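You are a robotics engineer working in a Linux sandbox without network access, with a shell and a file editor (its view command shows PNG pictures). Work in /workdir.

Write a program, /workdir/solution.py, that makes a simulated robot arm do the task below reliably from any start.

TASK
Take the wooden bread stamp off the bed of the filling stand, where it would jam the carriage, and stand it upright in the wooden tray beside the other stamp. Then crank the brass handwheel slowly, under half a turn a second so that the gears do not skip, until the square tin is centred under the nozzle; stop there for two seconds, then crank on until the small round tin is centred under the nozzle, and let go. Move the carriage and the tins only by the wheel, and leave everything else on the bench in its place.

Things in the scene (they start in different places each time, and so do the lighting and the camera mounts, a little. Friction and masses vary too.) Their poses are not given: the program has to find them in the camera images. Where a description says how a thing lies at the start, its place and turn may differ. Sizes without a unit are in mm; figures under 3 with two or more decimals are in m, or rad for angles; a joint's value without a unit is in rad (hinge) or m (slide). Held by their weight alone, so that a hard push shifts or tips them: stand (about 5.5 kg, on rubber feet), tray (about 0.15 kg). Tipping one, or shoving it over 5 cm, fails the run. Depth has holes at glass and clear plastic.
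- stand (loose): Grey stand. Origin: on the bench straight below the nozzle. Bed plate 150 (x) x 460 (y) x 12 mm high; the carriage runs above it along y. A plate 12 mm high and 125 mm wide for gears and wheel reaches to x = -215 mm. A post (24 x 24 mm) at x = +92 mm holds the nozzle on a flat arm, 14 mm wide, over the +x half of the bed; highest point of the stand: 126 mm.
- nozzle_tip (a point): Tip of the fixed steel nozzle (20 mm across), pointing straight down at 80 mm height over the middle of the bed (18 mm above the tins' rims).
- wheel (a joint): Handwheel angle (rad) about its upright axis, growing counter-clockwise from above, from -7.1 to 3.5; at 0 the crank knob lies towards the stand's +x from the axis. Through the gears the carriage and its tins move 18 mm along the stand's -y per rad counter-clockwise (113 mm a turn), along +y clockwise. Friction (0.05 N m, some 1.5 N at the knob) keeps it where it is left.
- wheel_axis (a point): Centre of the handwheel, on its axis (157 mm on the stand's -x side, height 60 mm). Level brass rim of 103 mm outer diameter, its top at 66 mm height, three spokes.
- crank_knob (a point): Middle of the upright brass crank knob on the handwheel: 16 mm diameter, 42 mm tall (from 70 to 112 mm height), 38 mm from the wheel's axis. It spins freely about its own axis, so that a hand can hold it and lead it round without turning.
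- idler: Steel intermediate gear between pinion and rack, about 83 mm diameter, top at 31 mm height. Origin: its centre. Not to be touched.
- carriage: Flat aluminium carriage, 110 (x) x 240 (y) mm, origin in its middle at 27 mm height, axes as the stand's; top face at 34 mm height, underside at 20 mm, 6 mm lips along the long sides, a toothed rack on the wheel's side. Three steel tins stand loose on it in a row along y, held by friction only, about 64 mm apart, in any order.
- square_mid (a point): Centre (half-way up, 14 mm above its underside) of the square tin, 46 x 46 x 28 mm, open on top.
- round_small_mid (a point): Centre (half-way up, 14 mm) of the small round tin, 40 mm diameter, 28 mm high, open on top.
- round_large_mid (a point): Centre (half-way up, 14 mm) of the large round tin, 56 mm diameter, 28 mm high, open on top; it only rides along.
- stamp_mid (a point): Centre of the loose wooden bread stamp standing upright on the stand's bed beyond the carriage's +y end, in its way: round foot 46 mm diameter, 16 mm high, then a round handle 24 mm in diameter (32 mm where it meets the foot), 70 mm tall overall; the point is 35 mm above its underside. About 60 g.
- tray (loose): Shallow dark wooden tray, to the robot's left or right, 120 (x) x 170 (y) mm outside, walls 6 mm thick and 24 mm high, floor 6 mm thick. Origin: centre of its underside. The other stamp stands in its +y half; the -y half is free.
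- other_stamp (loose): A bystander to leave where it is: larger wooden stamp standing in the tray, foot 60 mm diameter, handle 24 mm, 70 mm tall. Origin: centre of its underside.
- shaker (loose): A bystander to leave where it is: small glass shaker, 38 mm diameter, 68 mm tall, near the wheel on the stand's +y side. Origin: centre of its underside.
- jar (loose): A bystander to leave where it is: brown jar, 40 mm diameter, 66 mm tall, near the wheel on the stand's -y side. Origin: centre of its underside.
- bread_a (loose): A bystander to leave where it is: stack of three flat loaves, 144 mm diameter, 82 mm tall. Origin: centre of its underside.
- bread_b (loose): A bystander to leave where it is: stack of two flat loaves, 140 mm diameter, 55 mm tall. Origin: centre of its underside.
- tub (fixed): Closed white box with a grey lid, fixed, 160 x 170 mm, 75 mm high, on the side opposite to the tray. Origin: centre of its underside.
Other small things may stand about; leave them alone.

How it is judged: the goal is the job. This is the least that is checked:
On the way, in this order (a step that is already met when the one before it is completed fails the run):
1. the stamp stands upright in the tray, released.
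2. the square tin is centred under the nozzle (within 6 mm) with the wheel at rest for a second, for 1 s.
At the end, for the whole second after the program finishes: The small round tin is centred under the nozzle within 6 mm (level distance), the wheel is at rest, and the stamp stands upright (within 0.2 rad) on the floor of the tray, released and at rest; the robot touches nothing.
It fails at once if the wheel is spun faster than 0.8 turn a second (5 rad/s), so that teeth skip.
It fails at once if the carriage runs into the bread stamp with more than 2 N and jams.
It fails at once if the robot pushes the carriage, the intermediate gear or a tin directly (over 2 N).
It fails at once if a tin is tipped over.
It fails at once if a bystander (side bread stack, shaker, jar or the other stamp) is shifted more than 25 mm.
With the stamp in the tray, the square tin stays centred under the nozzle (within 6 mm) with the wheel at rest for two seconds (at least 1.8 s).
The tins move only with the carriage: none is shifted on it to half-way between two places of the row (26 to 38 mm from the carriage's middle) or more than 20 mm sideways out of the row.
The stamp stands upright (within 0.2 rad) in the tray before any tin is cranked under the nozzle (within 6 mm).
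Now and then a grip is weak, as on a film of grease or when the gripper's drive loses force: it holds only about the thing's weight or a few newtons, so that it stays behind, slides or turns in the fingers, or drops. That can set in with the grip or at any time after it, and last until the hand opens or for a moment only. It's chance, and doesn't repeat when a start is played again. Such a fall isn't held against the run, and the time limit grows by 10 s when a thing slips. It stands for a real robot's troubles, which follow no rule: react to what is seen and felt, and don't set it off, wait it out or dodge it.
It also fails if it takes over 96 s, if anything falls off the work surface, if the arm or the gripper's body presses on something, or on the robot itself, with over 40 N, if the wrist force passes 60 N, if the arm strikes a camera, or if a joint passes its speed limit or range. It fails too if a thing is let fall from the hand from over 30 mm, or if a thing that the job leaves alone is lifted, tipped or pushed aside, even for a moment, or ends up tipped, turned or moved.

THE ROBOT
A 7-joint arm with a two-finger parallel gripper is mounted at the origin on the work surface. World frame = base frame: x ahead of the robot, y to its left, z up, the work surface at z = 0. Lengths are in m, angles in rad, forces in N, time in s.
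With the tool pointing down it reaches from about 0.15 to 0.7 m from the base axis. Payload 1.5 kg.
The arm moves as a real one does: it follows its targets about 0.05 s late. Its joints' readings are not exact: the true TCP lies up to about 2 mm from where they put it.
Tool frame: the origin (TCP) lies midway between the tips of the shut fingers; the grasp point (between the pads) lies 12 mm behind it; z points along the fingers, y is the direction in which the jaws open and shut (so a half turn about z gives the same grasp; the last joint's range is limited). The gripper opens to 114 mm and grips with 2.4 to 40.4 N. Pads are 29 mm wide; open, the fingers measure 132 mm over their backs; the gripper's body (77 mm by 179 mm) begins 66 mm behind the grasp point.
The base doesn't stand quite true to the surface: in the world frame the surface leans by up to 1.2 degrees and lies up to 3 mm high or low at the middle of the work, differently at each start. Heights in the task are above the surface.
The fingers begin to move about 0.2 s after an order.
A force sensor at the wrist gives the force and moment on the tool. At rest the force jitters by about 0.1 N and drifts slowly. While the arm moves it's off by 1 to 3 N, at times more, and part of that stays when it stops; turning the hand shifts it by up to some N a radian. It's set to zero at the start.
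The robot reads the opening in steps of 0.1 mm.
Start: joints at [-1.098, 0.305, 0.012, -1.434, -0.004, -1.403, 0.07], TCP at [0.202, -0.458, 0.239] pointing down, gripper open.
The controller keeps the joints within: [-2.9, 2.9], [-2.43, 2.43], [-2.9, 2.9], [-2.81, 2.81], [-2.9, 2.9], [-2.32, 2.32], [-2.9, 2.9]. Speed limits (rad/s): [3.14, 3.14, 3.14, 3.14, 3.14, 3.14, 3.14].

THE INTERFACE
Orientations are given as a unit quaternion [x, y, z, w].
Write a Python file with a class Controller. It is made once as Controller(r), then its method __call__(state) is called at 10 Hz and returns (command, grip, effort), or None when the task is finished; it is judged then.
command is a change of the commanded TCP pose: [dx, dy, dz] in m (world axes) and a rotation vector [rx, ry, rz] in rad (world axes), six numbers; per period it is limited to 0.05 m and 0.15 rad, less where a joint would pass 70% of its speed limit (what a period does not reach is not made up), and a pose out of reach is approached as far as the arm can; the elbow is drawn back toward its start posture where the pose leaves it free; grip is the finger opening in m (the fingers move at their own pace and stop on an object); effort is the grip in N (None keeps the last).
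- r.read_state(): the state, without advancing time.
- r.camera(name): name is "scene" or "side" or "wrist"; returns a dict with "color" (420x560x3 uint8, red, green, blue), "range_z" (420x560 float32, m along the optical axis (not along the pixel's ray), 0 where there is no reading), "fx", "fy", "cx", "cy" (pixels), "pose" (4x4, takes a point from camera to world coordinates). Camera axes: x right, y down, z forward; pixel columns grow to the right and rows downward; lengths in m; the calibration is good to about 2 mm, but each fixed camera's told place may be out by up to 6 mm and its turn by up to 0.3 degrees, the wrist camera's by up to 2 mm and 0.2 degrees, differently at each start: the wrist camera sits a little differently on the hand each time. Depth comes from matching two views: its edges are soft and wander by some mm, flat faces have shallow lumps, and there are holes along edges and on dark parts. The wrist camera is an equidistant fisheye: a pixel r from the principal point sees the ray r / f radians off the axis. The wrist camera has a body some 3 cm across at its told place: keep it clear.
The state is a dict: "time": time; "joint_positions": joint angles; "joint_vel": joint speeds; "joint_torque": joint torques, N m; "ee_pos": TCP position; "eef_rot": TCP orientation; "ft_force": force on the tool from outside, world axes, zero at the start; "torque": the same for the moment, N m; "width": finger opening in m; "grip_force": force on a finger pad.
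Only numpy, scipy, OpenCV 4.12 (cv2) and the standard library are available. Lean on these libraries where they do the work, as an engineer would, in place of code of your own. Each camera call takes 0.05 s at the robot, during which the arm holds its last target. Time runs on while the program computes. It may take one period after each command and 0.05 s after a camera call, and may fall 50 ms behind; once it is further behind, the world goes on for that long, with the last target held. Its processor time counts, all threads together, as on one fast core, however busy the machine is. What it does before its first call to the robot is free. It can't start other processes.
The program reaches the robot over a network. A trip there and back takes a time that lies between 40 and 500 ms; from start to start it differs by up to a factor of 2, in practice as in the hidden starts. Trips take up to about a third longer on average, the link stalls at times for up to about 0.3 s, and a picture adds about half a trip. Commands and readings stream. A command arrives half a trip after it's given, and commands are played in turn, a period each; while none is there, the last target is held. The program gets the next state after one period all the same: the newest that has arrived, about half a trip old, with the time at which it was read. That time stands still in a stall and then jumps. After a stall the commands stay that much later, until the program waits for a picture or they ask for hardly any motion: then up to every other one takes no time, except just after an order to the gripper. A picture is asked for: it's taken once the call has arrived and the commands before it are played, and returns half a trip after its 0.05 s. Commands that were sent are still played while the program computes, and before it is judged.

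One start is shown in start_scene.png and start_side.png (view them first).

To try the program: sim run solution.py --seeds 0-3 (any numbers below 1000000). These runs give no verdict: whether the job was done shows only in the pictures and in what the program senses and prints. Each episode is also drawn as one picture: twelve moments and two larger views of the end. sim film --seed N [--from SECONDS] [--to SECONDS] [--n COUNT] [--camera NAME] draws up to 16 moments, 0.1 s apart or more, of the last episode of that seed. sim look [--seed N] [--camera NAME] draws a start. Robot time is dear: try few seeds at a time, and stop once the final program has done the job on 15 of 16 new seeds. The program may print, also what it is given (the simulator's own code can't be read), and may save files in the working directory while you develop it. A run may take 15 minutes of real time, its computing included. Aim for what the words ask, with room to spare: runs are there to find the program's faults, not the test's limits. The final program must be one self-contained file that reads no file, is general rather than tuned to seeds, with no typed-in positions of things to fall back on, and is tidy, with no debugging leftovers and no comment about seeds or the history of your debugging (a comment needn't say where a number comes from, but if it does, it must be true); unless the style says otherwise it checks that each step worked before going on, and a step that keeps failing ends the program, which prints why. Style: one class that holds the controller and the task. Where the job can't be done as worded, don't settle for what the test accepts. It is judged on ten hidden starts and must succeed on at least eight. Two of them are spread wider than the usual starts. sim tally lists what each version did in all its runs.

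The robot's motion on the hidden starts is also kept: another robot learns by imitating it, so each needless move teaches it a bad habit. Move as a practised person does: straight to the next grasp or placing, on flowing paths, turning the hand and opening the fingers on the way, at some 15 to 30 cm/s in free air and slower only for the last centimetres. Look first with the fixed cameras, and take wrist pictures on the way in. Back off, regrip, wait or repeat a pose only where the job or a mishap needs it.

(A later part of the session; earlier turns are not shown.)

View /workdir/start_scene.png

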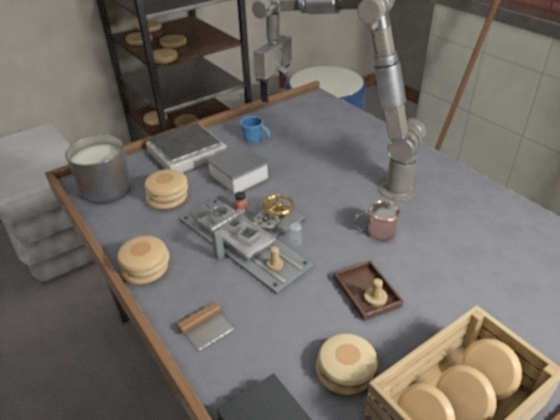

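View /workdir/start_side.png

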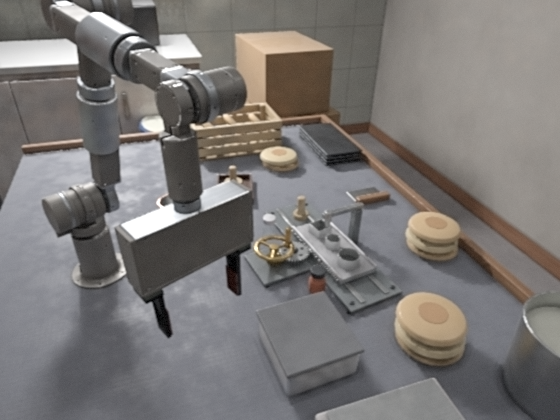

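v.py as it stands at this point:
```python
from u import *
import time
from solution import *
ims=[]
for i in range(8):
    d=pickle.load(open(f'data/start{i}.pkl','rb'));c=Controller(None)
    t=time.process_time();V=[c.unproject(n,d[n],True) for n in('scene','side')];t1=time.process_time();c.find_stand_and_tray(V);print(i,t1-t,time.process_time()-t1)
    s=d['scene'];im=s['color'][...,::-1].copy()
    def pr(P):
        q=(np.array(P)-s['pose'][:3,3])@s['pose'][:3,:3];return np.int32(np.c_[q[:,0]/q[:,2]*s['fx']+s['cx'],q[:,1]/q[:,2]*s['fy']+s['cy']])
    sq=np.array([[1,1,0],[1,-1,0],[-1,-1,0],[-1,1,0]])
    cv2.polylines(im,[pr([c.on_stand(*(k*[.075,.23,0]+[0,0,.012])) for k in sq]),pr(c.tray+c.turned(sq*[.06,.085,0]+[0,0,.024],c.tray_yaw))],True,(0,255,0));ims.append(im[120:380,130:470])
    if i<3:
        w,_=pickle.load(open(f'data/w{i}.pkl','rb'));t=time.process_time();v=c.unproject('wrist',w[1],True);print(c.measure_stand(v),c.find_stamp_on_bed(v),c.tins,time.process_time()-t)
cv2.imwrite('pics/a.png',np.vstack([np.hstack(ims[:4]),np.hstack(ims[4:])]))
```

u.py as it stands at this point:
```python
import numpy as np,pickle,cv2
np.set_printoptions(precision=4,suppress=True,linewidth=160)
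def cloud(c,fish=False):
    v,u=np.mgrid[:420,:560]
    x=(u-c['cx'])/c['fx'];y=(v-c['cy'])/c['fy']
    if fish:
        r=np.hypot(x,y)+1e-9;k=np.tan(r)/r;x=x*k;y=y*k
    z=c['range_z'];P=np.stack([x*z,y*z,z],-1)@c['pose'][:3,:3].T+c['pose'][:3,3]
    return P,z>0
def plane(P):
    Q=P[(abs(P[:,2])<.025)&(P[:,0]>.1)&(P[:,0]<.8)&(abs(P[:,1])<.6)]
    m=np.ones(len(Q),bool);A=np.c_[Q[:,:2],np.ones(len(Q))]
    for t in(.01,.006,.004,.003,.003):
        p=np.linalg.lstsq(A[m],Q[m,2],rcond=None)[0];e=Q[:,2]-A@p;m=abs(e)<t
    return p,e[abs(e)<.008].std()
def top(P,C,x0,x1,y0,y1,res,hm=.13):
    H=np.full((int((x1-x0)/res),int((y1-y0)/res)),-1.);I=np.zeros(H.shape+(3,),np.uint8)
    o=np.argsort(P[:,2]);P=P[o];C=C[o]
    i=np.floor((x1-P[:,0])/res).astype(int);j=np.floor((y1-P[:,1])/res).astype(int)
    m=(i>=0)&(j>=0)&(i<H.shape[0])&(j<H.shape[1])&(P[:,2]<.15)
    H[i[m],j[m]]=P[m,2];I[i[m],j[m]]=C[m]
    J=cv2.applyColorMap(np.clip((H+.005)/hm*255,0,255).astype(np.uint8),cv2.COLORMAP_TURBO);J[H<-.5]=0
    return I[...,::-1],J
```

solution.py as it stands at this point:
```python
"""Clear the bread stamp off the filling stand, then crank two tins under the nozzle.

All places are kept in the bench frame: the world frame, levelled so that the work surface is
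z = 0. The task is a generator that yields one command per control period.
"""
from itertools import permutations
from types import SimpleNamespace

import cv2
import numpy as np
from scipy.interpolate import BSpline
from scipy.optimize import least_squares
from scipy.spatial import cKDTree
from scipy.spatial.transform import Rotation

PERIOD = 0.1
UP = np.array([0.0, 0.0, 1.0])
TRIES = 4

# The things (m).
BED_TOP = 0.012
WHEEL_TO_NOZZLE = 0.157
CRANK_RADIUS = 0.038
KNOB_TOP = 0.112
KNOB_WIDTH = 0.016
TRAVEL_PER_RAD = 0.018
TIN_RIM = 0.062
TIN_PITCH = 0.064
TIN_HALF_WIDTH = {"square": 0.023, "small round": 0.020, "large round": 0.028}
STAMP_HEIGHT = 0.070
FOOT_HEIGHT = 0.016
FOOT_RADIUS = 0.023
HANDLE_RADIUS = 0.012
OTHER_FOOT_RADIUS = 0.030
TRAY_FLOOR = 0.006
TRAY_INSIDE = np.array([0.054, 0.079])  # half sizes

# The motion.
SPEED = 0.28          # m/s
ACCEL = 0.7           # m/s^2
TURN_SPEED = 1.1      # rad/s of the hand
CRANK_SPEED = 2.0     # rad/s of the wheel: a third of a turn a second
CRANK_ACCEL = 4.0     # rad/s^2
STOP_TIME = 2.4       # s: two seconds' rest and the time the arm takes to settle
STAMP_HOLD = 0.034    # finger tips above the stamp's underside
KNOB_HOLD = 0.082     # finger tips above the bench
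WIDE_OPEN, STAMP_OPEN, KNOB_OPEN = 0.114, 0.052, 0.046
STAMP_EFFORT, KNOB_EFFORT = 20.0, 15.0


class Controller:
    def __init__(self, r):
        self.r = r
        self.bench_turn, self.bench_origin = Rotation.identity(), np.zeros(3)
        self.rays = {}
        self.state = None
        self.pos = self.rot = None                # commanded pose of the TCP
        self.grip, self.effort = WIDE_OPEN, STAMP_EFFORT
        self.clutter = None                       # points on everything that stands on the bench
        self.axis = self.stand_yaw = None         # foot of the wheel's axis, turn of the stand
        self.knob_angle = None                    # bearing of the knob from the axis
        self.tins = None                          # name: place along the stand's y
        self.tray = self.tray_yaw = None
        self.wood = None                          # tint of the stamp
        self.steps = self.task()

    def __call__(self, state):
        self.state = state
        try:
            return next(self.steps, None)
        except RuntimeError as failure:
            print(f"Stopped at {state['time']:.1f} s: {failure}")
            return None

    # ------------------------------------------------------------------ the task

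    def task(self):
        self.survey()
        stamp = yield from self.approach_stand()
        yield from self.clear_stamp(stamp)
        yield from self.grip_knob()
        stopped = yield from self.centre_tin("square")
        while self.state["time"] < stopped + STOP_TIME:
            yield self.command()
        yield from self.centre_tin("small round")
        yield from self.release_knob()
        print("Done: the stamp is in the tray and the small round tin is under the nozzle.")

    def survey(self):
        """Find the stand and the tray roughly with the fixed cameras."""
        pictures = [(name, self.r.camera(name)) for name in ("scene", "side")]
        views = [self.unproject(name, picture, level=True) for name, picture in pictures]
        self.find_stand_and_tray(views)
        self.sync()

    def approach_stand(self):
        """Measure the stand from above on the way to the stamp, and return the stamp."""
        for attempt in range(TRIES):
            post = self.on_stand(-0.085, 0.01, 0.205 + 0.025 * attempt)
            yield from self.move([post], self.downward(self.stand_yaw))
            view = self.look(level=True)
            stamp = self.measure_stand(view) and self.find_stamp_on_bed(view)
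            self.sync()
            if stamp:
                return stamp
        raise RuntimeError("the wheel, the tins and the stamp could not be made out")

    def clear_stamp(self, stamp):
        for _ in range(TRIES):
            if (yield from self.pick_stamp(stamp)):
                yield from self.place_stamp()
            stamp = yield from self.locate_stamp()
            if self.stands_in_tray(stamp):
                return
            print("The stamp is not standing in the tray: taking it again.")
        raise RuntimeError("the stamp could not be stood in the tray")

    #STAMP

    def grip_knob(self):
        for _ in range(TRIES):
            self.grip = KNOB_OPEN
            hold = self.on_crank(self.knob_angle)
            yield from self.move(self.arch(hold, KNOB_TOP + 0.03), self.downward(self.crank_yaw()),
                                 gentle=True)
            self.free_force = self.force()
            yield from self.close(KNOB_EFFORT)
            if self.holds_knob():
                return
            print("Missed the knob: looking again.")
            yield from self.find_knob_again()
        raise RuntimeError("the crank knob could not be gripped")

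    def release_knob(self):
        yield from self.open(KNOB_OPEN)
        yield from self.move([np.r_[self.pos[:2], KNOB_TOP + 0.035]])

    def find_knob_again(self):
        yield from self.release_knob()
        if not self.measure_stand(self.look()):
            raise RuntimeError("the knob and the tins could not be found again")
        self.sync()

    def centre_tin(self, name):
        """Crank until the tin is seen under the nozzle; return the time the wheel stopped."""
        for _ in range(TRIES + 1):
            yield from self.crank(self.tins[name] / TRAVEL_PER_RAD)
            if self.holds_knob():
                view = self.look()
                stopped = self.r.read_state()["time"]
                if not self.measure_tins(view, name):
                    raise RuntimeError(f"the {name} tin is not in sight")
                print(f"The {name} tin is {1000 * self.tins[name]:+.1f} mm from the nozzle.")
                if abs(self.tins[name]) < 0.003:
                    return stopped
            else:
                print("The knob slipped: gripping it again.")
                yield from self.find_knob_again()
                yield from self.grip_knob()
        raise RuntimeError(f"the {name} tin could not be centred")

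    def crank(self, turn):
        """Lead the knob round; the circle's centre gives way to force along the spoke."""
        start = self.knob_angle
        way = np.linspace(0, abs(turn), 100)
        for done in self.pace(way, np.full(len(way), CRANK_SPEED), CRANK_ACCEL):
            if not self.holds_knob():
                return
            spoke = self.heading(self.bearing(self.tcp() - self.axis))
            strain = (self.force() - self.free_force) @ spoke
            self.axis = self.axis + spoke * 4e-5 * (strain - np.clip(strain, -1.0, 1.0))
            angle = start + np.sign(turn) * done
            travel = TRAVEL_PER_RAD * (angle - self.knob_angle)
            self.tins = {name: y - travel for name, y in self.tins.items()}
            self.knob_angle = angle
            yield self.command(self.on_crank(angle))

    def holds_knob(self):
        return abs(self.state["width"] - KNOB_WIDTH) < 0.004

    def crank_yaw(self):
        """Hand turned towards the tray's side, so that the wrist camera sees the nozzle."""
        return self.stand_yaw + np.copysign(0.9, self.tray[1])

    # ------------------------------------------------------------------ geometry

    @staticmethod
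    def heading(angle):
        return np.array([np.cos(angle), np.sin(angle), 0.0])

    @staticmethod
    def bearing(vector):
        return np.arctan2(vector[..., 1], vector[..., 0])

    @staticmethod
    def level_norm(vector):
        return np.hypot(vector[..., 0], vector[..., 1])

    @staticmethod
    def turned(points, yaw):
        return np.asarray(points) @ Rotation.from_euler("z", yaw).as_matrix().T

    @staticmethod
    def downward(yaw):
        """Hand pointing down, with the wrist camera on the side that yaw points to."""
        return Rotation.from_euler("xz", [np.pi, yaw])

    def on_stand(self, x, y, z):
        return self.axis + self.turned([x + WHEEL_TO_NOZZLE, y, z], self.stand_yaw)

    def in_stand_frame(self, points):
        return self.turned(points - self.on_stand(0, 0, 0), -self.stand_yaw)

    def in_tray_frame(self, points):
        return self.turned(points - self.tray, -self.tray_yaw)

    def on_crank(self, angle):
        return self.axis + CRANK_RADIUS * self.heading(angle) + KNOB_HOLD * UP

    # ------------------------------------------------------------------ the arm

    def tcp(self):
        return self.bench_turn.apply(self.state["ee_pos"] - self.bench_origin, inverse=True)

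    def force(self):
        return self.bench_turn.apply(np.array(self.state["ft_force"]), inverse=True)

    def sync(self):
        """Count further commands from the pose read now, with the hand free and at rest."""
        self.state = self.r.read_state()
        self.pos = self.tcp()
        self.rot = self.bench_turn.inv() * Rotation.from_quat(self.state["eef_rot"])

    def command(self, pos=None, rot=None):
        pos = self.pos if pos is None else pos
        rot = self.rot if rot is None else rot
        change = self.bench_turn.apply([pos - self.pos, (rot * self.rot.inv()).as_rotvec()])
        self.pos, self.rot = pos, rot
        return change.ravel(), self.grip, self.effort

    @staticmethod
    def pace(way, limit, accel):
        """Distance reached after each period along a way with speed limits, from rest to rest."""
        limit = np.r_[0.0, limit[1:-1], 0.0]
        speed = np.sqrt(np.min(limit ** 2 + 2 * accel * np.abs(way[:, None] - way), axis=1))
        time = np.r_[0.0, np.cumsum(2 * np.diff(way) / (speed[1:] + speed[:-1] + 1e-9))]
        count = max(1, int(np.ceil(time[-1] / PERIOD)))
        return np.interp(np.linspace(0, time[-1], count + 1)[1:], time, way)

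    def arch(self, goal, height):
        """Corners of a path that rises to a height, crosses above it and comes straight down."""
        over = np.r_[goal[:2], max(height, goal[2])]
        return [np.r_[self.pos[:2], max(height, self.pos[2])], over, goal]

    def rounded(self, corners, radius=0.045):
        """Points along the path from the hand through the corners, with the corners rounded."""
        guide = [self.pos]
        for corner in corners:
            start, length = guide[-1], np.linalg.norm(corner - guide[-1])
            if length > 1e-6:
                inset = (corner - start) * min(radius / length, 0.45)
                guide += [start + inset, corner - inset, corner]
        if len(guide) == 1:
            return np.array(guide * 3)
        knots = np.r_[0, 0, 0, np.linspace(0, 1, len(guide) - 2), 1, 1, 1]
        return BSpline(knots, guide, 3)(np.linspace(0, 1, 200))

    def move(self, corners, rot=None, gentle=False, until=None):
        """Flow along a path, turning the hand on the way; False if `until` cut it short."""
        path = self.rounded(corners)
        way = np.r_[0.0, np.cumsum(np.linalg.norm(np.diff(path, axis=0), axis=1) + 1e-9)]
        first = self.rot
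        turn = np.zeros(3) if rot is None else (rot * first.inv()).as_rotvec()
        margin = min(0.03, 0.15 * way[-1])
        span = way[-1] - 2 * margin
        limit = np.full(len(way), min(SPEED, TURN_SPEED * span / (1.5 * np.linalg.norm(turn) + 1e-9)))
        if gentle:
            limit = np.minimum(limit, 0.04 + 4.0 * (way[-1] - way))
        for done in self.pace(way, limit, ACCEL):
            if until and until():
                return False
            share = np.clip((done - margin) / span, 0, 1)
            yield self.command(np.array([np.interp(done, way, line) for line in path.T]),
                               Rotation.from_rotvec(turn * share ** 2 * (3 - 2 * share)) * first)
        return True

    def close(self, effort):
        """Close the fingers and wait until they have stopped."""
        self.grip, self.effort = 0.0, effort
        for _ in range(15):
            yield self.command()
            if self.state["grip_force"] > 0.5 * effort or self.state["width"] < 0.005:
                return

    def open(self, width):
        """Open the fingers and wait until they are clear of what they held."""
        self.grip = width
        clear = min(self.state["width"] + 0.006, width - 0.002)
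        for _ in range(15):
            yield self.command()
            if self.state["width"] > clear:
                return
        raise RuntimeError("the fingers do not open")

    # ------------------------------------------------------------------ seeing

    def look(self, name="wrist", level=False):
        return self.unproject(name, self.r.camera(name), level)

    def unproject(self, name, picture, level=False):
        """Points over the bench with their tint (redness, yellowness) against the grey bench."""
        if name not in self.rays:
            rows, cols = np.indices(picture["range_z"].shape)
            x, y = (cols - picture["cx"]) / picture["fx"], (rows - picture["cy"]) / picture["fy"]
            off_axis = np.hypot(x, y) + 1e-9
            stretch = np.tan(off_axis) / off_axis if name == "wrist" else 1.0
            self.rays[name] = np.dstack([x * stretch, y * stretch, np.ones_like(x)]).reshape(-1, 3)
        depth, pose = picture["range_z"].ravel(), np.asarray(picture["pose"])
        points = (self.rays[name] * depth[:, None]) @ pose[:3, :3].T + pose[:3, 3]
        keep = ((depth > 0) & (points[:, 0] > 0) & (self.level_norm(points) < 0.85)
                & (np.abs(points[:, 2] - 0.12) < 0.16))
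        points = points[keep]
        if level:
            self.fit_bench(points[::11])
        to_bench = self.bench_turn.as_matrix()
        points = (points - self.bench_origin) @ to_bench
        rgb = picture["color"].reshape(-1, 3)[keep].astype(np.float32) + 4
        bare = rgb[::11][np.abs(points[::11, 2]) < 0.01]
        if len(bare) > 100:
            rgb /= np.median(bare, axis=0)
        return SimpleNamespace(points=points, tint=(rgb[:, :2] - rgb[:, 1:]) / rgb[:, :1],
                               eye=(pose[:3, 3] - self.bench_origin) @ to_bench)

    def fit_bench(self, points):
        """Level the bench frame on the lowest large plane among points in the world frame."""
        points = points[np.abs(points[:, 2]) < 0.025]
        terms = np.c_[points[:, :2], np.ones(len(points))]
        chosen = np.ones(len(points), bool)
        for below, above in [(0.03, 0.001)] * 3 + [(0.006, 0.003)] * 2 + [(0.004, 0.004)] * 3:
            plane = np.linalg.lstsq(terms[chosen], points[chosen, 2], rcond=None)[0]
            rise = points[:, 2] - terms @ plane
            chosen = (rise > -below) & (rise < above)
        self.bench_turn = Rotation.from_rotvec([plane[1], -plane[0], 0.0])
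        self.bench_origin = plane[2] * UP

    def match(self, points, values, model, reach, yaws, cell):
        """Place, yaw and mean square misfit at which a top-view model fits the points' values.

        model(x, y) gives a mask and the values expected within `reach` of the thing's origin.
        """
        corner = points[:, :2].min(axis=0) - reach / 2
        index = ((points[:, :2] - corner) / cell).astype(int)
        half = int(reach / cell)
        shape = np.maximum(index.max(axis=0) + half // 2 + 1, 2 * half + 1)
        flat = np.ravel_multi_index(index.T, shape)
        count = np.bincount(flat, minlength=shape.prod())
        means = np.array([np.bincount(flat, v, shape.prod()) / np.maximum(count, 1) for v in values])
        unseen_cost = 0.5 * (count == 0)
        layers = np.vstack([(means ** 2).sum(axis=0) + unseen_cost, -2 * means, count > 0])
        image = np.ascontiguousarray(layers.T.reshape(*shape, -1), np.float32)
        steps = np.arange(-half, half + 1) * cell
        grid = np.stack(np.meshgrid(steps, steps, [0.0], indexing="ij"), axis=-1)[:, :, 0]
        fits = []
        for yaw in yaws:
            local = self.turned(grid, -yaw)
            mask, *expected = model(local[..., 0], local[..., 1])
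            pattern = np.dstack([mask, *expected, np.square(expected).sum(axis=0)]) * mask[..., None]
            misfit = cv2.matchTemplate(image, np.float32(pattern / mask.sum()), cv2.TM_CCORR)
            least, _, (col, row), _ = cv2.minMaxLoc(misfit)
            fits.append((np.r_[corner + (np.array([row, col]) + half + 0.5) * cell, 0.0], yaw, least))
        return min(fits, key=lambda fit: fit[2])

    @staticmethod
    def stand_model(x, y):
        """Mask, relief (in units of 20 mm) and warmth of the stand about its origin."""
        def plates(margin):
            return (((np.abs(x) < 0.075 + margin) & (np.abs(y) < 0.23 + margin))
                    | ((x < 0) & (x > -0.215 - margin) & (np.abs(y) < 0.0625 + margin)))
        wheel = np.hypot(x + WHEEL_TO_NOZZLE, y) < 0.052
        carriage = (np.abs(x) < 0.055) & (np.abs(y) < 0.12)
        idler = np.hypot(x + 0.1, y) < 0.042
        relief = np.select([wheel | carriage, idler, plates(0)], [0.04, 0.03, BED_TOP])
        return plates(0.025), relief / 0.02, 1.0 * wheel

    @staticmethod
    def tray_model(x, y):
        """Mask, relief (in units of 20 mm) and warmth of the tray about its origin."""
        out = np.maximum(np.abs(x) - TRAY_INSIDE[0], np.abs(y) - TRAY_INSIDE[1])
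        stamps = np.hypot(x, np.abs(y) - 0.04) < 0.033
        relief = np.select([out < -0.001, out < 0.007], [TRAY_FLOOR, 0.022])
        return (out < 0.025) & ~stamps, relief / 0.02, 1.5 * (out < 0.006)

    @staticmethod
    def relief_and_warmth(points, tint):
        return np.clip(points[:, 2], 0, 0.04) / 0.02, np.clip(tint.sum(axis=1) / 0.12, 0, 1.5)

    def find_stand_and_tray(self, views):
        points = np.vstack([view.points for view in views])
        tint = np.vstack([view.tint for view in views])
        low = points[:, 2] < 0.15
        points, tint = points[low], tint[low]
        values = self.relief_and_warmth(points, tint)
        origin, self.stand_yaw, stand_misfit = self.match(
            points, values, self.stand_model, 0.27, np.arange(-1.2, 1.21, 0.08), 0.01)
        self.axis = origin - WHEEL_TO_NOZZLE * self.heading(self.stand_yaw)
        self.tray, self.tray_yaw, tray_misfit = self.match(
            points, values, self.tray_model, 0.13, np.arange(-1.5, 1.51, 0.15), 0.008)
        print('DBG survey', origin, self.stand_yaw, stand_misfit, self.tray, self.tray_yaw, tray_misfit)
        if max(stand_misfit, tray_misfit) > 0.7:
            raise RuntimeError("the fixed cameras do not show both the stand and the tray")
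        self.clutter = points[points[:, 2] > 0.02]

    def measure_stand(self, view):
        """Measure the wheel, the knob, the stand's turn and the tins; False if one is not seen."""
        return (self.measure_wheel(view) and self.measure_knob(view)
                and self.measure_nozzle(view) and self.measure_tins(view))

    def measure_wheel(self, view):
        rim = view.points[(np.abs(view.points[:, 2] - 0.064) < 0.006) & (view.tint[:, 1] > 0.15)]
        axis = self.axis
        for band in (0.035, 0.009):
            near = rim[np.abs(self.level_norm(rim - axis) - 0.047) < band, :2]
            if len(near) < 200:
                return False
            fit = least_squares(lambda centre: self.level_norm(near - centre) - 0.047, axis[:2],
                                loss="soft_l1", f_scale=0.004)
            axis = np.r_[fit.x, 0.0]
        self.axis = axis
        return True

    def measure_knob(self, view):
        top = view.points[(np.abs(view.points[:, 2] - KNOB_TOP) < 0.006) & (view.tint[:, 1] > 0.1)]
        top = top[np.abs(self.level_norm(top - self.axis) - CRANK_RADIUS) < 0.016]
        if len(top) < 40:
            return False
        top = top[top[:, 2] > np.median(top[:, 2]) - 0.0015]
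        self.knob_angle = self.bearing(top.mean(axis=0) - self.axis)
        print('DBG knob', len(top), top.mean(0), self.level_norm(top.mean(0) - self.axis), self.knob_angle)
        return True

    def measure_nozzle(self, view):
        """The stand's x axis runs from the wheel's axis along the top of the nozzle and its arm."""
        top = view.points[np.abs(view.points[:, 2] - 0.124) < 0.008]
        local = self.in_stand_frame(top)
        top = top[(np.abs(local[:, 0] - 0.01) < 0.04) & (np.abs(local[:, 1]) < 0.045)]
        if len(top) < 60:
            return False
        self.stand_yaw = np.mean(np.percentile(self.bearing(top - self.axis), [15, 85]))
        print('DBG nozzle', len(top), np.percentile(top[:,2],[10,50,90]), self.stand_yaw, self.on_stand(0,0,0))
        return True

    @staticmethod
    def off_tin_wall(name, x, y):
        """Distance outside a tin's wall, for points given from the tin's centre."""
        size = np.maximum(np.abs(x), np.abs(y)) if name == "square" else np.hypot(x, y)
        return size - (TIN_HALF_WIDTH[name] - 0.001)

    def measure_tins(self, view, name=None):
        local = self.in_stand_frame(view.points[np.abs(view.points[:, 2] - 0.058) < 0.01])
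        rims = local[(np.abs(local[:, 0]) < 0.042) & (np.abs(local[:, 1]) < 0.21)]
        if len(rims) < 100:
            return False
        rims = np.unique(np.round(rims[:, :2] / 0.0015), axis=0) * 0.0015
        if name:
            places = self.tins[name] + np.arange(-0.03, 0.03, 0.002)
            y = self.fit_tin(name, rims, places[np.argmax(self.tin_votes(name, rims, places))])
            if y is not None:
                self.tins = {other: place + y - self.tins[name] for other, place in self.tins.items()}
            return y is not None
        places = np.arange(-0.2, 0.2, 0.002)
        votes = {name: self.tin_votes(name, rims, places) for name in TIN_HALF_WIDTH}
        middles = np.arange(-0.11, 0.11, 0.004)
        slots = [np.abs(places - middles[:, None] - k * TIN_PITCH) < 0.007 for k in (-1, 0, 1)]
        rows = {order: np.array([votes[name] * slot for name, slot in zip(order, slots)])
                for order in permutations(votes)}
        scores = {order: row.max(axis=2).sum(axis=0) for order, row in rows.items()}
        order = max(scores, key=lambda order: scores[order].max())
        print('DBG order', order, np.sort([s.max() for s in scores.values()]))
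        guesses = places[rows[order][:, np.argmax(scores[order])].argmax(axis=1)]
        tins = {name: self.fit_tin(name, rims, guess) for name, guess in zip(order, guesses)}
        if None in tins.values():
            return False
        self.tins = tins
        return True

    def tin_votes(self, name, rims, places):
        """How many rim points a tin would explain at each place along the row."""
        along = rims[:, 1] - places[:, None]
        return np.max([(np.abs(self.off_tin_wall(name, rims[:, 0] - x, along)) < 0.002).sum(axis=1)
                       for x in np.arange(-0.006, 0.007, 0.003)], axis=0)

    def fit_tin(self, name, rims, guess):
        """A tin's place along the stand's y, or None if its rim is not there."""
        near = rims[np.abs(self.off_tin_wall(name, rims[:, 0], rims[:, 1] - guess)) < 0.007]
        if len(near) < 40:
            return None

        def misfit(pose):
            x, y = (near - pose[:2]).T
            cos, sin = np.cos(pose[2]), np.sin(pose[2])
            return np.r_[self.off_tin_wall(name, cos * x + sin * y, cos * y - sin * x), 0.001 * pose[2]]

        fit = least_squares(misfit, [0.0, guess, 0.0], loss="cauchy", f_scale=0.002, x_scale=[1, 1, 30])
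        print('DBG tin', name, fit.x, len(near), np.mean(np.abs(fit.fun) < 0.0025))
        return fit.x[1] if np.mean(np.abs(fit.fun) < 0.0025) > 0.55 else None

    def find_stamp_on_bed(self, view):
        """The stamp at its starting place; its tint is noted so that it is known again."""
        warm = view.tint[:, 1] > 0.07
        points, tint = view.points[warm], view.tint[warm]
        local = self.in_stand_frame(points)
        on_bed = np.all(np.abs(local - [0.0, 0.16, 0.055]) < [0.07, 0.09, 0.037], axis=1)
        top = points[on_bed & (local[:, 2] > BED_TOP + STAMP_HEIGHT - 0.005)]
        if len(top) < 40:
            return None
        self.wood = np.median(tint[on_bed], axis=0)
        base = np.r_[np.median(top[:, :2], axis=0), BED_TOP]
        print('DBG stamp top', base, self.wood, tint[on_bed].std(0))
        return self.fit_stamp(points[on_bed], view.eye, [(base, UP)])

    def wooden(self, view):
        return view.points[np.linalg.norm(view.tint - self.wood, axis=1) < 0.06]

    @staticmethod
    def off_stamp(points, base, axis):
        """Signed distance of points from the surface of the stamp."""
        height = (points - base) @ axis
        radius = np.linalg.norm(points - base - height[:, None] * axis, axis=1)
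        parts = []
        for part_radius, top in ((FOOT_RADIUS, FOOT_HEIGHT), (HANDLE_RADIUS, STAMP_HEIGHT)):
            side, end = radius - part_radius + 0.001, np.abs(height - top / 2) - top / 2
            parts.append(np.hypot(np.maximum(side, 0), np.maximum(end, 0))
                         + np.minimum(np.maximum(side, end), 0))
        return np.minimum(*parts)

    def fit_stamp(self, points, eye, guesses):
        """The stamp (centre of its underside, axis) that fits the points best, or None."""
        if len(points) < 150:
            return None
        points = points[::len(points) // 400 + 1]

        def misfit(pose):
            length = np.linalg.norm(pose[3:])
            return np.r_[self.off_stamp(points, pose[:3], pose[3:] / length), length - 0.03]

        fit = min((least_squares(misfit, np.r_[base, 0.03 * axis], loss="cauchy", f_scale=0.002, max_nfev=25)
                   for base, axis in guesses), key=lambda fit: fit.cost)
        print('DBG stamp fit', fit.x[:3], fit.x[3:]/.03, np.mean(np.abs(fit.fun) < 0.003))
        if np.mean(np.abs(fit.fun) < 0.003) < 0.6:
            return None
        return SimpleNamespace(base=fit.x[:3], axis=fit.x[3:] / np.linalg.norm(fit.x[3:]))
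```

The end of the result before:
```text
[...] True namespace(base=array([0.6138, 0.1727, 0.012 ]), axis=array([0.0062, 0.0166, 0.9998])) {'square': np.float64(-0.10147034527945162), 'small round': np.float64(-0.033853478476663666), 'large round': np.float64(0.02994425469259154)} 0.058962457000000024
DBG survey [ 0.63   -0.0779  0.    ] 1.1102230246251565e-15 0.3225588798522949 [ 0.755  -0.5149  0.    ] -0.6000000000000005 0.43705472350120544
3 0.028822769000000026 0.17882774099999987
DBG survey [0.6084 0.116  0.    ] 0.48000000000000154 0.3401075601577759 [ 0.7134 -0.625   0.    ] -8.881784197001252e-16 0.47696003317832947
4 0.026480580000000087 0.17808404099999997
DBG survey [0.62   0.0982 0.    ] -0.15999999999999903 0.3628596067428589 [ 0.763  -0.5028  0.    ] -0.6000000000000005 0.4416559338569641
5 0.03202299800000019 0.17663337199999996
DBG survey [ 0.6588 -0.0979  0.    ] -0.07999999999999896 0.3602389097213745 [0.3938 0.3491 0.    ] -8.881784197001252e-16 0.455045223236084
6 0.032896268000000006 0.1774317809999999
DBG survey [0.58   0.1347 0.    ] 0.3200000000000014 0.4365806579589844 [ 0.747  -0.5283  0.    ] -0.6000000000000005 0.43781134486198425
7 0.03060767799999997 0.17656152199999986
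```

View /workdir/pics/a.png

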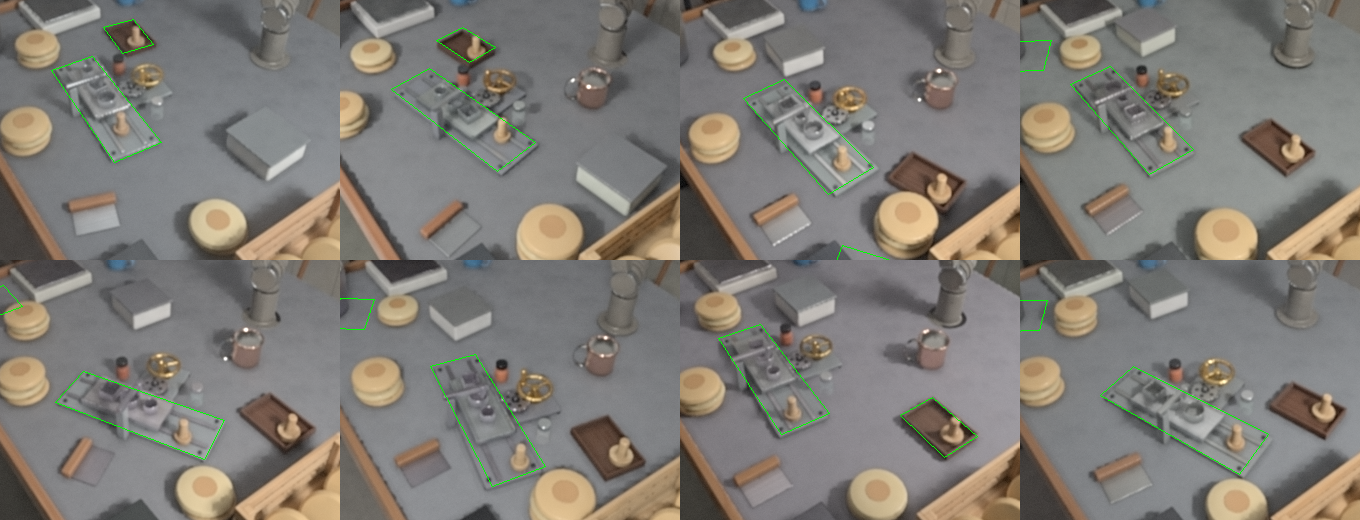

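```bash
cd /workdir; cat > ed.py <<'E'
s=open('solution.py').read()
def rep(a,b):
    global s
    assert s.count(a)==1,(s.count(a),a)
    s=s.replace(a,b)
def between(a,b,new):
    global s
    i=s.index(a);j=s.index(b,i) if b else len(s);s=s[:i]+new+s[j:]
def save(): open('solution.py','w').write(s)
E
python3 - <<'E'
from ed import *
rep("unseen_cost = 0.5 * (count == 0)","unseen_cost = 1.0 * (count == 0)")
between("        points = np.vstack([view.points for view in views])","        values = self.rel","""        usable = [(view.points[:, 2] < 0.15)
                  & (self.level_norm(view.points - view.eye) < 1.7 * view.eye[2]) for view in views]
        points = np.vstack([view.points[use] for view, use in zip(views, usable)])
        tint = np.vstack([view.tint[use] for view, use in zip(views, usable)])
""")
rep("> 0.7:\n            raise","> 0.85:\n            raise")
rep("    #STAMP\n",'''    def pick_stamp(self, stamp):
        self.grip = STAMP_OPEN
        hold = stamp.base + STAMP_HOLD * stamp.axis
        yield from self.move([np.r_[hold[:2], 0.165], hold], self.downward(self.stand_yaw), gentle=True)
        yield from self.close(STAMP_EFFORT)
        return not self.lost_stamp()

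    def lost_stamp(self):
        return self.state["width"] < 0.014

    def place_stamp(self):
        spot = self.free_spot()
        height = self.clear_height(self.pos, spot) + STAMP_HOLD
        post = np.r_[spot[:2], 0.125]
        rot = self.downward((self.stand_yaw + self.crank_yaw()) / 2)
        if not (yield from self.move(self.arch(post, max(height, 0.125)), rot, until=self.lost_stamp)):
            return
        view = self.look()
        self.measure_tray(view)
        wood = self.wooden(view)
        base = self.pos - STAMP_HOLD * UP
        stamp = self.fit_stamp(wood[self.off_stamp(wood, base, UP) < 0.02], view.eye, [(base, UP)])
        self.sync()
        print('DBG inhand', stamp.base - self.pos)
        goal = self.pos + self.free_spot() - stamp.base - 0.001 * UP
        weight = self.force()[2]
        yield from self.move([goal + 0.04 * UP, goal], gentle=True, until=lambda: self.force()[2] - weight > 5)
        yield from self.open(STAMP_OPEN)

    def locate_stamp(self):
        yield from self.move([np.r_[self.pos[:2], max(self.pos[2], 0.135)]])
        view = self.look()
        self.sync()
        wood = self.wooden(view)
        base = self.free_spot()
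        stamp = self.fit_stamp(wood[self.off_stamp(wood, base, UP) < 0.015], view.eye, [(base, UP)])
        if not stamp:
            raise RuntimeError("lost")
        return stamp

    def stands_in_tray(self, stamp):
        base = self.in_tray_frame(stamp.base)
        return (np.all(np.abs(base[:2]) < TRAY_INSIDE - 0.015) and abs(base[2] - TRAY_FLOOR) < 0.006
                and stamp.axis[2] > np.cos(0.15))

    def free_spot(self):
        """Middle of the tray's floor between the other stamp and the far wall."""
        edge = self.in_tray_frame(self.other_stamp)[1] - OTHER_FOOT_RADIUS
        return self.tray + self.turned([0.0, (edge - TRAY_INSIDE[1]) / 2, TRAY_FLOOR], self.tray_yaw)

    def clear_height(self, start, goal):
        """Height that clears everything near the straight line between two places."""
        line = cKDTree(np.linspace(start[:2], goal[:2], 30))
        near = np.isfinite(line.query(self.clutter[:, :2], distance_upper_bound=0.06)[0])
        return self.clutter[near, 2].max(initial=0.0) + 0.03

    def measure_tray(self, view):
        near = (self.level_norm(view.points - self.tray) < 0.15) & (view.points[:, 2] < 0.03)
        points = view.points[near]
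        self.tray, self.tray_yaw, misfit = self.match(
            points, self.relief_and_warmth(points, view.tint[near]), self.tray_model, 0.13,
            self.tray_yaw + np.arange(-0.25, 0.26, 0.05), 0.004)
        wood = self.wooden(view)
        local = self.in_tray_frame(wood) - [0.0, 0.04, TRAY_FLOOR + STAMP_HEIGHT]
        top = wood[(self.level_norm(local) < 0.035) & (np.abs(local[:, 2]) < 0.006)]
        self.other_stamp = (np.median(top, axis=0) if len(top) > 60
                            else self.tray + self.turned([0.0, 0.04, 0.0], self.tray_yaw))
        print('DBG tray', self.tray, self.tray_yaw, misfit, len(top), self.in_tray_frame(self.other_stamp))
''')
rep("        self.clutter = points[","        self.other_stamp = self.tray + self.turned([0.0, 0.04, 0.0], self.tray_yaw)\n        self.clutter = points[")
rep("> 0.55 else None","> 0.45 else None")
save()
E
OMP_NUM_THREADS=1 python3 v.py | grep survey
cat > tail.py <<'E'

import pickle as _p
np.set_printoptions(precision=4,suppress=True,linewidth=160)
_Base=Controller
class _R:
    def __init__(s,r): s.r=r;s.pics=[]
    def camera(s,n):
        c=s.r.camera(n);s.pics.append((n,c,s.r.read_state(),{k:v for k,v in s.c.__dict__.items() if k not in('r','steps','rays','log')}));return c
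    def read_state(s): return s.r.read_state()
class Controller(_Base):
    def __init__(s,r):
        super().__init__(_R(r));s.r.c=s;s.log=[]
    def sync(s):
        p=s.pos;super().sync()
        if p is not None: print('DBG sync t=%.1f'%s.state['time'],(s.pos-p)*1000)
    def __call__(s,st):
        try: out=super().__call__(st)
        except Exception:
            import traceback;print(traceback.format_exc());out=None
        s.log.append((st,s.pos,s.tcp(),s.grip,s.axis,s.knob_angle))
        if out is None:
            k=int(abs(s.r.pics[0][1]['pose'][0,3])*1e6);print('KEY',k)
            _p.dump((s.r.pics,s.log),open('/workdir/data/r_%d.pkl'%k,'wb'))
        return out
E
cat > run.sh <<'E'
cat solution.py tail.py $2 > dev.py; sim run dev.py --seeds $1 > out.txt; cat out.txt
awk '/^seed [0-9]+:/{s=$2;sub(":","",s)} /KEY/{system("mv data/r_"$2".pkl data/run"s".pkl")}' out.txt
E
```

```text
DBG survey [ 0.5994 -0.1149  0.    ] -0.07999999999999896 0.34123551845550537 [ 0.3464 -0.3659  0.    ] -0.1500000000000008 0.28505194187164307
DBG survey [ 0.5872 -0.0291  0.    ] 0.16000000000000125 0.368253231048584 [ 0.3842 -0.3001  0.    ] 0.14999999999999902 0.35621321201324463
DBG survey [0.63 0.01 0.  ] 1.1102230246251565e-15 0.36027991771698 [0.459 0.355 0.   ] 0.29999999999999893 0.7913124561309814
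DBG survey [ 0.63   -0.0761  0.    ] 1.1102230246251565e-15 0.3218013048171997 [0.347  0.2749 0.    ] 0.14999999999999902 0.5923594236373901
DBG survey [0.6084 0.1113 0.    ] 0.48000000000000154 0.3414156436920166 [0.3214 0.3803 0.    ] -8.881784197001252e-16 0.5531100034713745
DBG survey [0.62   0.0938 0.    ] -0.15999999999999903 0.38266557455062866 [0.403  0.3688 0.    ] -0.1500000000000008 0.54887855052948
DBG survey [ 0.6588 -0.0904  0.    ] -0.07999999999999896 0.36466073989868164 [0.3938 0.3506 0.    ] -8.881784197001252e-16 0.5602809190750122
DBG survey [0.58   0.1435 0.    ] 0.3200000000000014 0.4655364751815796 [0.291  0.3265 0.    ] 0.29999999999999893 0.5699310302734375
```

```bash
cd /workdir; cat > v2.py <<'E'
from u import *
from solution import *
rows=[]
for i in (0,2,3,4,6):
    d=pickle.load(open(f'data/start{i}.pkl','rb'));c=Controller(None)
    V=[c.unproject(n,d[n],True) for n in('scene','side')];c.find_stand_and_tray(V);v=V[0]
    L=c.in_tray_frame(v.points);k=(abs(L[:,0])<.05)&(abs(L[:,1]+.04)<.035);print(np.percentile(v.tint[k],[10,50,90],axis=0).T,L[k,2].mean())
    C=np.uint8(np.clip(np.c_[v.tint*600+30,0*L[:,0]],0,255))
    I,J=top(L,C,-.15,.15,-.15,.15,.005,.05);rows.append(np.vstack([I,J]))
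cv2.imwrite('pics/a.png',cv2.resize(np.hstack(rows),None,fx=5,fy=5,interpolation=0))
E
python3 v2.py
```

View /workdir/pics/a.png

```text
DBG survey [ 0.5994 -0.1149  0.    ] -0.07999999999999896 0.34123551845550537 [ 0.3464 -0.3659  0.    ] -0.1500000000000008 0.28505194187164307
[[0.1772 0.2094 0.2261]
 [0.0949 0.1101 0.1415]] 0.014788320424190735
DBG survey [0.63 0.01 0.  ] 1.1102230246251565e-15 0.36027991771698 [0.459 0.355 0.   ] 0.29999999999999893 0.7913124561309814
[[0.2214 0.2342 0.2605]
 [0.1191 0.1283 0.1404]] 0.009698424933682786
DBG survey [ 0.63   -0.0761  0.    ] 1.1102230246251565e-15 0.3218013048171997 [0.347  0.2749 0.    ] 0.14999999999999902 0.5923594236373901
[[0.2534 0.2701 0.2914]
 [0.1135 0.1238 0.1364]] 0.009317654783364276
DBG survey [0.6084 0.1113 0.    ] 0.48000000000000154 0.3414156436920166 [0.3214 0.3803 0.    ] -8.881784197001252e-16 0.5531100034713745
[[0.2257 0.234  0.2488]
 [0.1154 0.1218 0.1295]] 0.0075877944223033175
DBG survey [ 0.6588 -0.0904  0.    ] -0.07999999999999896 0.36466073989868164 [0.3938 0.3506 0.    ] -8.881784197001252e-16 0.5602809190750122
[[0.1666 0.1768 0.1843]
 [0.1221 0.1296 0.1372]] 0.008989729120320146
```

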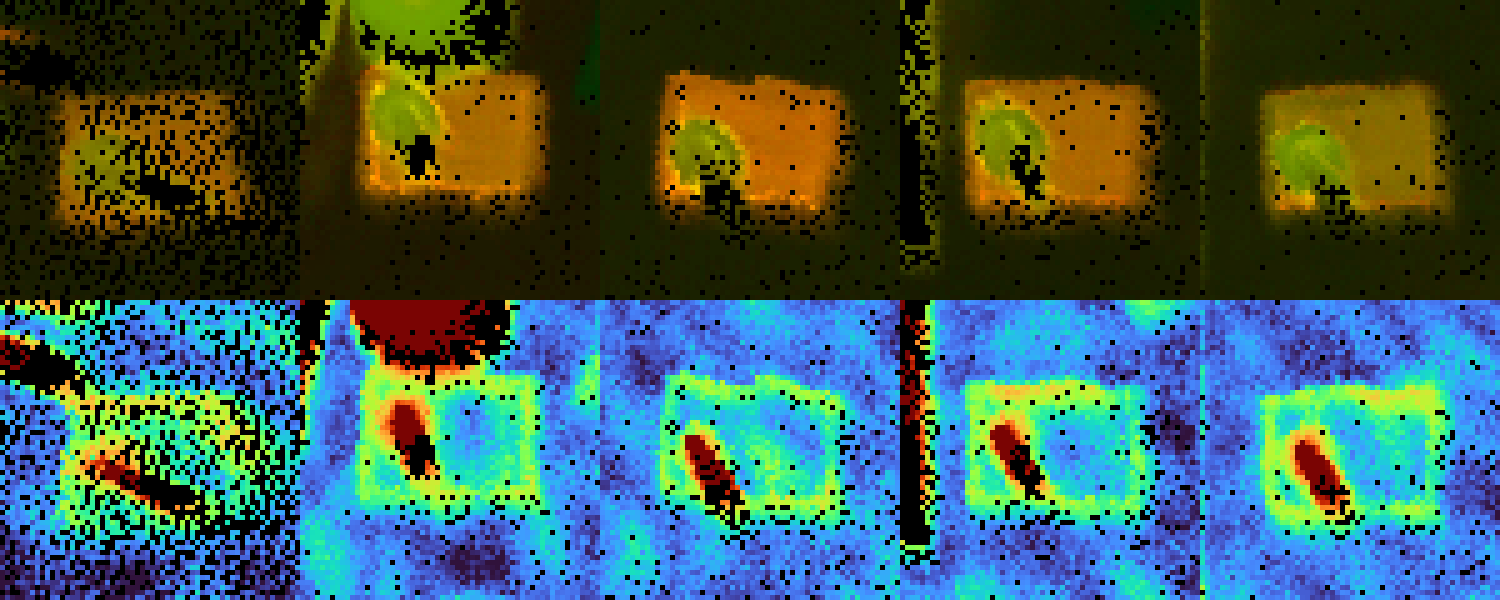

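```bash
cd /workdir; python3 - <<'E'
from ed import *
rep("np.clip(tint.sum(axis=1) / 0.12, 0, 1.5)","np.clip(tint.sum(axis=1) / 0.14 - 0.5, 0, 1.5)")
rep("""        self.tray, self.tray_yaw, tray_misfit = self.match(
            points, values, self.tray_model, 0.13, np.arange(-1.5, 1.51, 0.15), 0.008)""","""        low = points[:, 2] < 0.03
        self.tray, self.tray_yaw, tray_misfit = self.match(
            points[low], self.relief_and_warmth(points[low], tint[low]), self.tray_model, 0.13,
            np.arange(-1.5, 1.51, 0.15), 0.008)""")
rep("stamps = np.hypot(x, np.abs(y) - 0.04) < 0.033","stamp = np.hypot(x, y - 0.04) < 0.033")
rep("~stamps","~stamp")
save()
E
OMP_NUM_THREADS=1 python3 v.py | grep survey; bash run.sh 0-2
```

```text
DBG survey [ 0.5994 -0.1149  0.    ] -0.07999999999999896 0.30270516872406006 [ 0.347  -0.3592  0.    ] -0.1500000000000008 0.2717372179031372
DBG survey [ 0.5872 -0.0291  0.    ] 0.16000000000000125 0.32205116748809814 [ 0.3865 -0.305   0.    ] 0.14999999999999902 0.21377360820770264
DBG survey [0.63 0.01 0.  ] 1.1102230246251565e-15 0.3285125494003296 [0.475  0.3617 0.    ] 0.29999999999999893 0.48620474338531494
DBG survey [ 0.63   -0.0761  0.    ] 1.1102230246251565e-15 0.27246153354644775 [0.347  0.2735 0.    ] 0.14999999999999902 0.3681313991546631
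DBG survey [0.6084 0.1113 0.    ] 0.48000000000000154 0.3101527690887451 [0.3228 0.3783 0.    ] -8.881784197001252e-16 0.29151618480682373
DBG survey [0.62   0.0938 0.    ] -0.15999999999999903 0.309062123298645 [0.411  0.3706 0.    ] -0.1500000000000008 0.33224570751190186
DBG survey [ 0.6588 -0.0904  0.    ] -0.07999999999999896 0.3343716859817505 [0.395  0.3479 0.    ] -8.881784197001252e-16 0.30406761169433594
DBG survey [0.58   0.1235 0.    ] 0.24000000000000132 0.3617069125175476 [0.291  0.3237 0.    ] 0.29999999999999893 0.3223733901977539
seed 0: ran (25.5 s, 0.41 s of it while the program computed)
  peaks (forces smoothed over 0.04 s; joint_speed as a share of its limit): {'wrist_N': 24.58, 'joint_speed': 0.37}
  printed:
    DBG survey [ 0.5994 -0.1149  0.    ] -0.07999999999999896 0.30270516872406006 [ 0.347  -0.3592  0.    ] -0.1500000000000008 0.2717372179031372
    DBG knob 131 [ 0.4776 -0.0834  0.1114] 0.03812234170206622 0.48289813300682255
    DBG nozzle 1600 [0.122  0.1246 0.1267] -0.11741188468138514 [ 0.5997 -0.1195  0.    ]
    DBG order ('small round', 'square', 'large round') [248 248 305 326 335 348]
    DBG tin small round [ 0.     -0.1134  0.    ] 99 0.9
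    DBG tin square [ 0.0008 -0.03    0.2076] 267 0.8395522388059702
    DBG tin large round [-0.0006  0.0353  0.    ] 284 0.8701754385964913
    DBG stamp top [0.6182 0.0187 0.012 ] [0.1843 0.1766] [0.0327 0.0266]
    DBG stamp fit [0.6186 0.0203 0.0122] [-0.0005 -0.0012  1.    ] 0.9146005509641874
    DBG sync t=3.0 [-3.4937 -0.9099 -2.5027]
    DBG tray [ 0.3426 -0.3602  0.    ] -0.10000000000000087 0.4460216760635376 633 [-0.0015  0.0354  0.0764]
    DBG stamp fit [ 0.3445 -0.3975  0.0953] [-0.0149  0.0133  0.9998] 0.9631578947368421
    DBG sync t=8.4 [ 0.1001 -2.6037  0.8871]
    DBG inhand [ 0.0026 -0.0016 -0.0306]
    DBG sync t=10.7 [-0.3141  2.2976 -2.9574]
    DBG stamp fit [ 0.341  -0.3954  0.0066] [-0.0317  0.0043  0.9995] 0.8113695090439277
    DBG tin square [0.0021 0.0045 0.2247] 472 0.6405919661733616
    The square tin is +4.5 mm from the nozzle.
    DBG tin square [0.0024 0.004  0.1793] 454 0.6593406593406593
    The square tin is +4.0 mm from the nozzle.
    DBG tin square [0.0025 0.0011 0.1839] 476 0.639412997903564
    The square tin is +1.1 mm from the nozzle.
    DBG tin small round [ 0.0003 -0.0082 -0.    ] 340 0.6422287390029325
    The small round tin is -8.2 mm from the nozzle.
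    DBG tin small round [0.0007 0.0016 0.    ] 321 0.6335403726708074
    The small round tin is +1.6 mm from the nozzle.
    Done: the stamp is in the tray and the small round tin is under the nozzle.
    KEY 1129895
seed 1: ran (23.61 s, 0.42 s of it while the program computed)
  peaks (forces smoothed over 0.04 s; joint_speed as a share of its limit): {'wrist_N': 16.17, 'joint_speed': 0.4}
  printed:
    DBG survey [ 0.5872 -0.0291  0.    ] 0.16000000000000125 0.32205116748809814 [ 0.3865 -0.305   0.    ] 0.14999999999999902 0.21377360820770264
    DBG knob 138 [ 0.4602 -0.0556  0.111 ] 0.03802870607185151 -0.18622637558870872
    DBG nozzle 1683 [0.1213 0.124  0.1261] 0.17744380360013484 [ 0.5773 -0.0209  0.    ]
    DBG order ('small round', 'large round', 'square') [326 334 356 358 385 519]
    DBG tin small round [-0.0016 -0.0935 -0.    ] 261 0.7977099236641222
    DBG tin large round [-0.0019 -0.03    0.    ] 264 0.8301886792452831
    DBG tin square [ 0.0004  0.031  -0.0699] 278 0.8673835125448028
    DBG stamp top [0.5311 0.1103 0.012 ] [0.1505 0.1887] [0.0286 0.0329]
    DBG stamp fit [0.5303 0.1123 0.012 ] [0.0064 0.0039 1.    ] 0.940379403794038
    DBG sync t=3.2 [-1.9159 -0.3553 -7.6892]
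    DBG tray [ 0.3809 -0.298   0.    ] 0.14999999999999897 0.43871188163757324 573 [-0.0089  0.0374  0.0751]
    DBG stamp fit [ 0.3972 -0.3368  0.0957] [-0.0384  0.0044  0.9993] 0.9717223650385605
    DBG sync t=8.2 [ 0.4866 -1.9427  0.7658]
    DBG inhand [ 0.005   0.0043 -0.03  ]
    DBG sync t=10.4 [-0.3277  2.2224 -2.7452]
    DBG stamp fit [ 0.384  -0.3341  0.0054] [-0.0133 -0.0048  0.9999] 0.9408450704225352
    DBG tin square [ 0.  0. -0.] 447 0.5803571428571429
    The square tin is +0.0 mm from the nozzle.
    DBG tin small round [0.0028 0.0013 0.    ] 278 0.6810035842293907
    The small round tin is +1.3 mm from the nozzle.
    Done: the stamp is in the tray and the small round tin is under the nozzle.
    KEY 1149236
seed 2: ran (11.09 s, 0.42 s of it while the program computed)
  peaks (forces smoothed over 0.04 s; joint_speed as a share of its limit): {'wrist_N': 3.75, 'joint_speed': 0.23}
  printed:
    DBG survey [0.63 0.01 0.  ] 1.1102230246251565e-15 0.3285125494003296 [0.475  0.3617 0.    ] 0.29999999999999893 0.48620474338531494
    DBG knob 163 [0.5008 0.0165 0.1114] 0.03896818424616979 0.20271059910954606
    DBG nozzle 1502 [0.1218 0.1246 0.1267] 0.024052520950521263 [0.6195 0.0124 0.    ]
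    DBG order ('square', 'small round', 'large round') [343 370 373 406 415 597]
    DBG tin square [ 0.0004 -0.1006 -0.0293] 329 0.8151515151515152
    DBG tin small round [ 0.0004 -0.0322  0.    ] 225 0.8495575221238938
    DBG tin large round [0.0003 0.0319 0.    ] 292 0.8361774744027304
    DBG stamp top [0.614  0.1716 0.012 ] [0.1455 0.1987] [0.0394 0.0367]
    DBG stamp fit [0.6139 0.1741 0.0122] [0.0013 0.0063 1.    ] 0.9283667621776505
    DBG sync t=3.4 [-5.452  -1.4814  2.9876]
    DBG tray [0.4669 0.3527 0.    ] 0.2499999999999989 0.3993877172470093 26 [0.   0.04 0.  ]
    DBG stamp fit [0.4882 0.3302 0.0973] [-0.0265  0.0023  0.9996] 0.9538461538461539
    DBG sync t=7.5 [ 2.5707 -5.0883  1.1541]
    DBG inhand [ 0.0004  0.0066 -0.0288]
    DBG sync t=9.8 [-2.6026  4.0317 -3.3993]
    DBG stamp fit [0.4758 0.32   0.006 ] [-0.0154 -0.0337  0.9993] 0.556497175141243
    Stopped at 9.6 s: lost
    KEY 1145088
seed 0 drawn, picture: /workdir/pics/film_14_0.png
seed 1 drawn, picture: /workdir/pics/film_14_1.png
seed 2 drawn, picture: /workdir/pics/film_14_2.png
3 run
```

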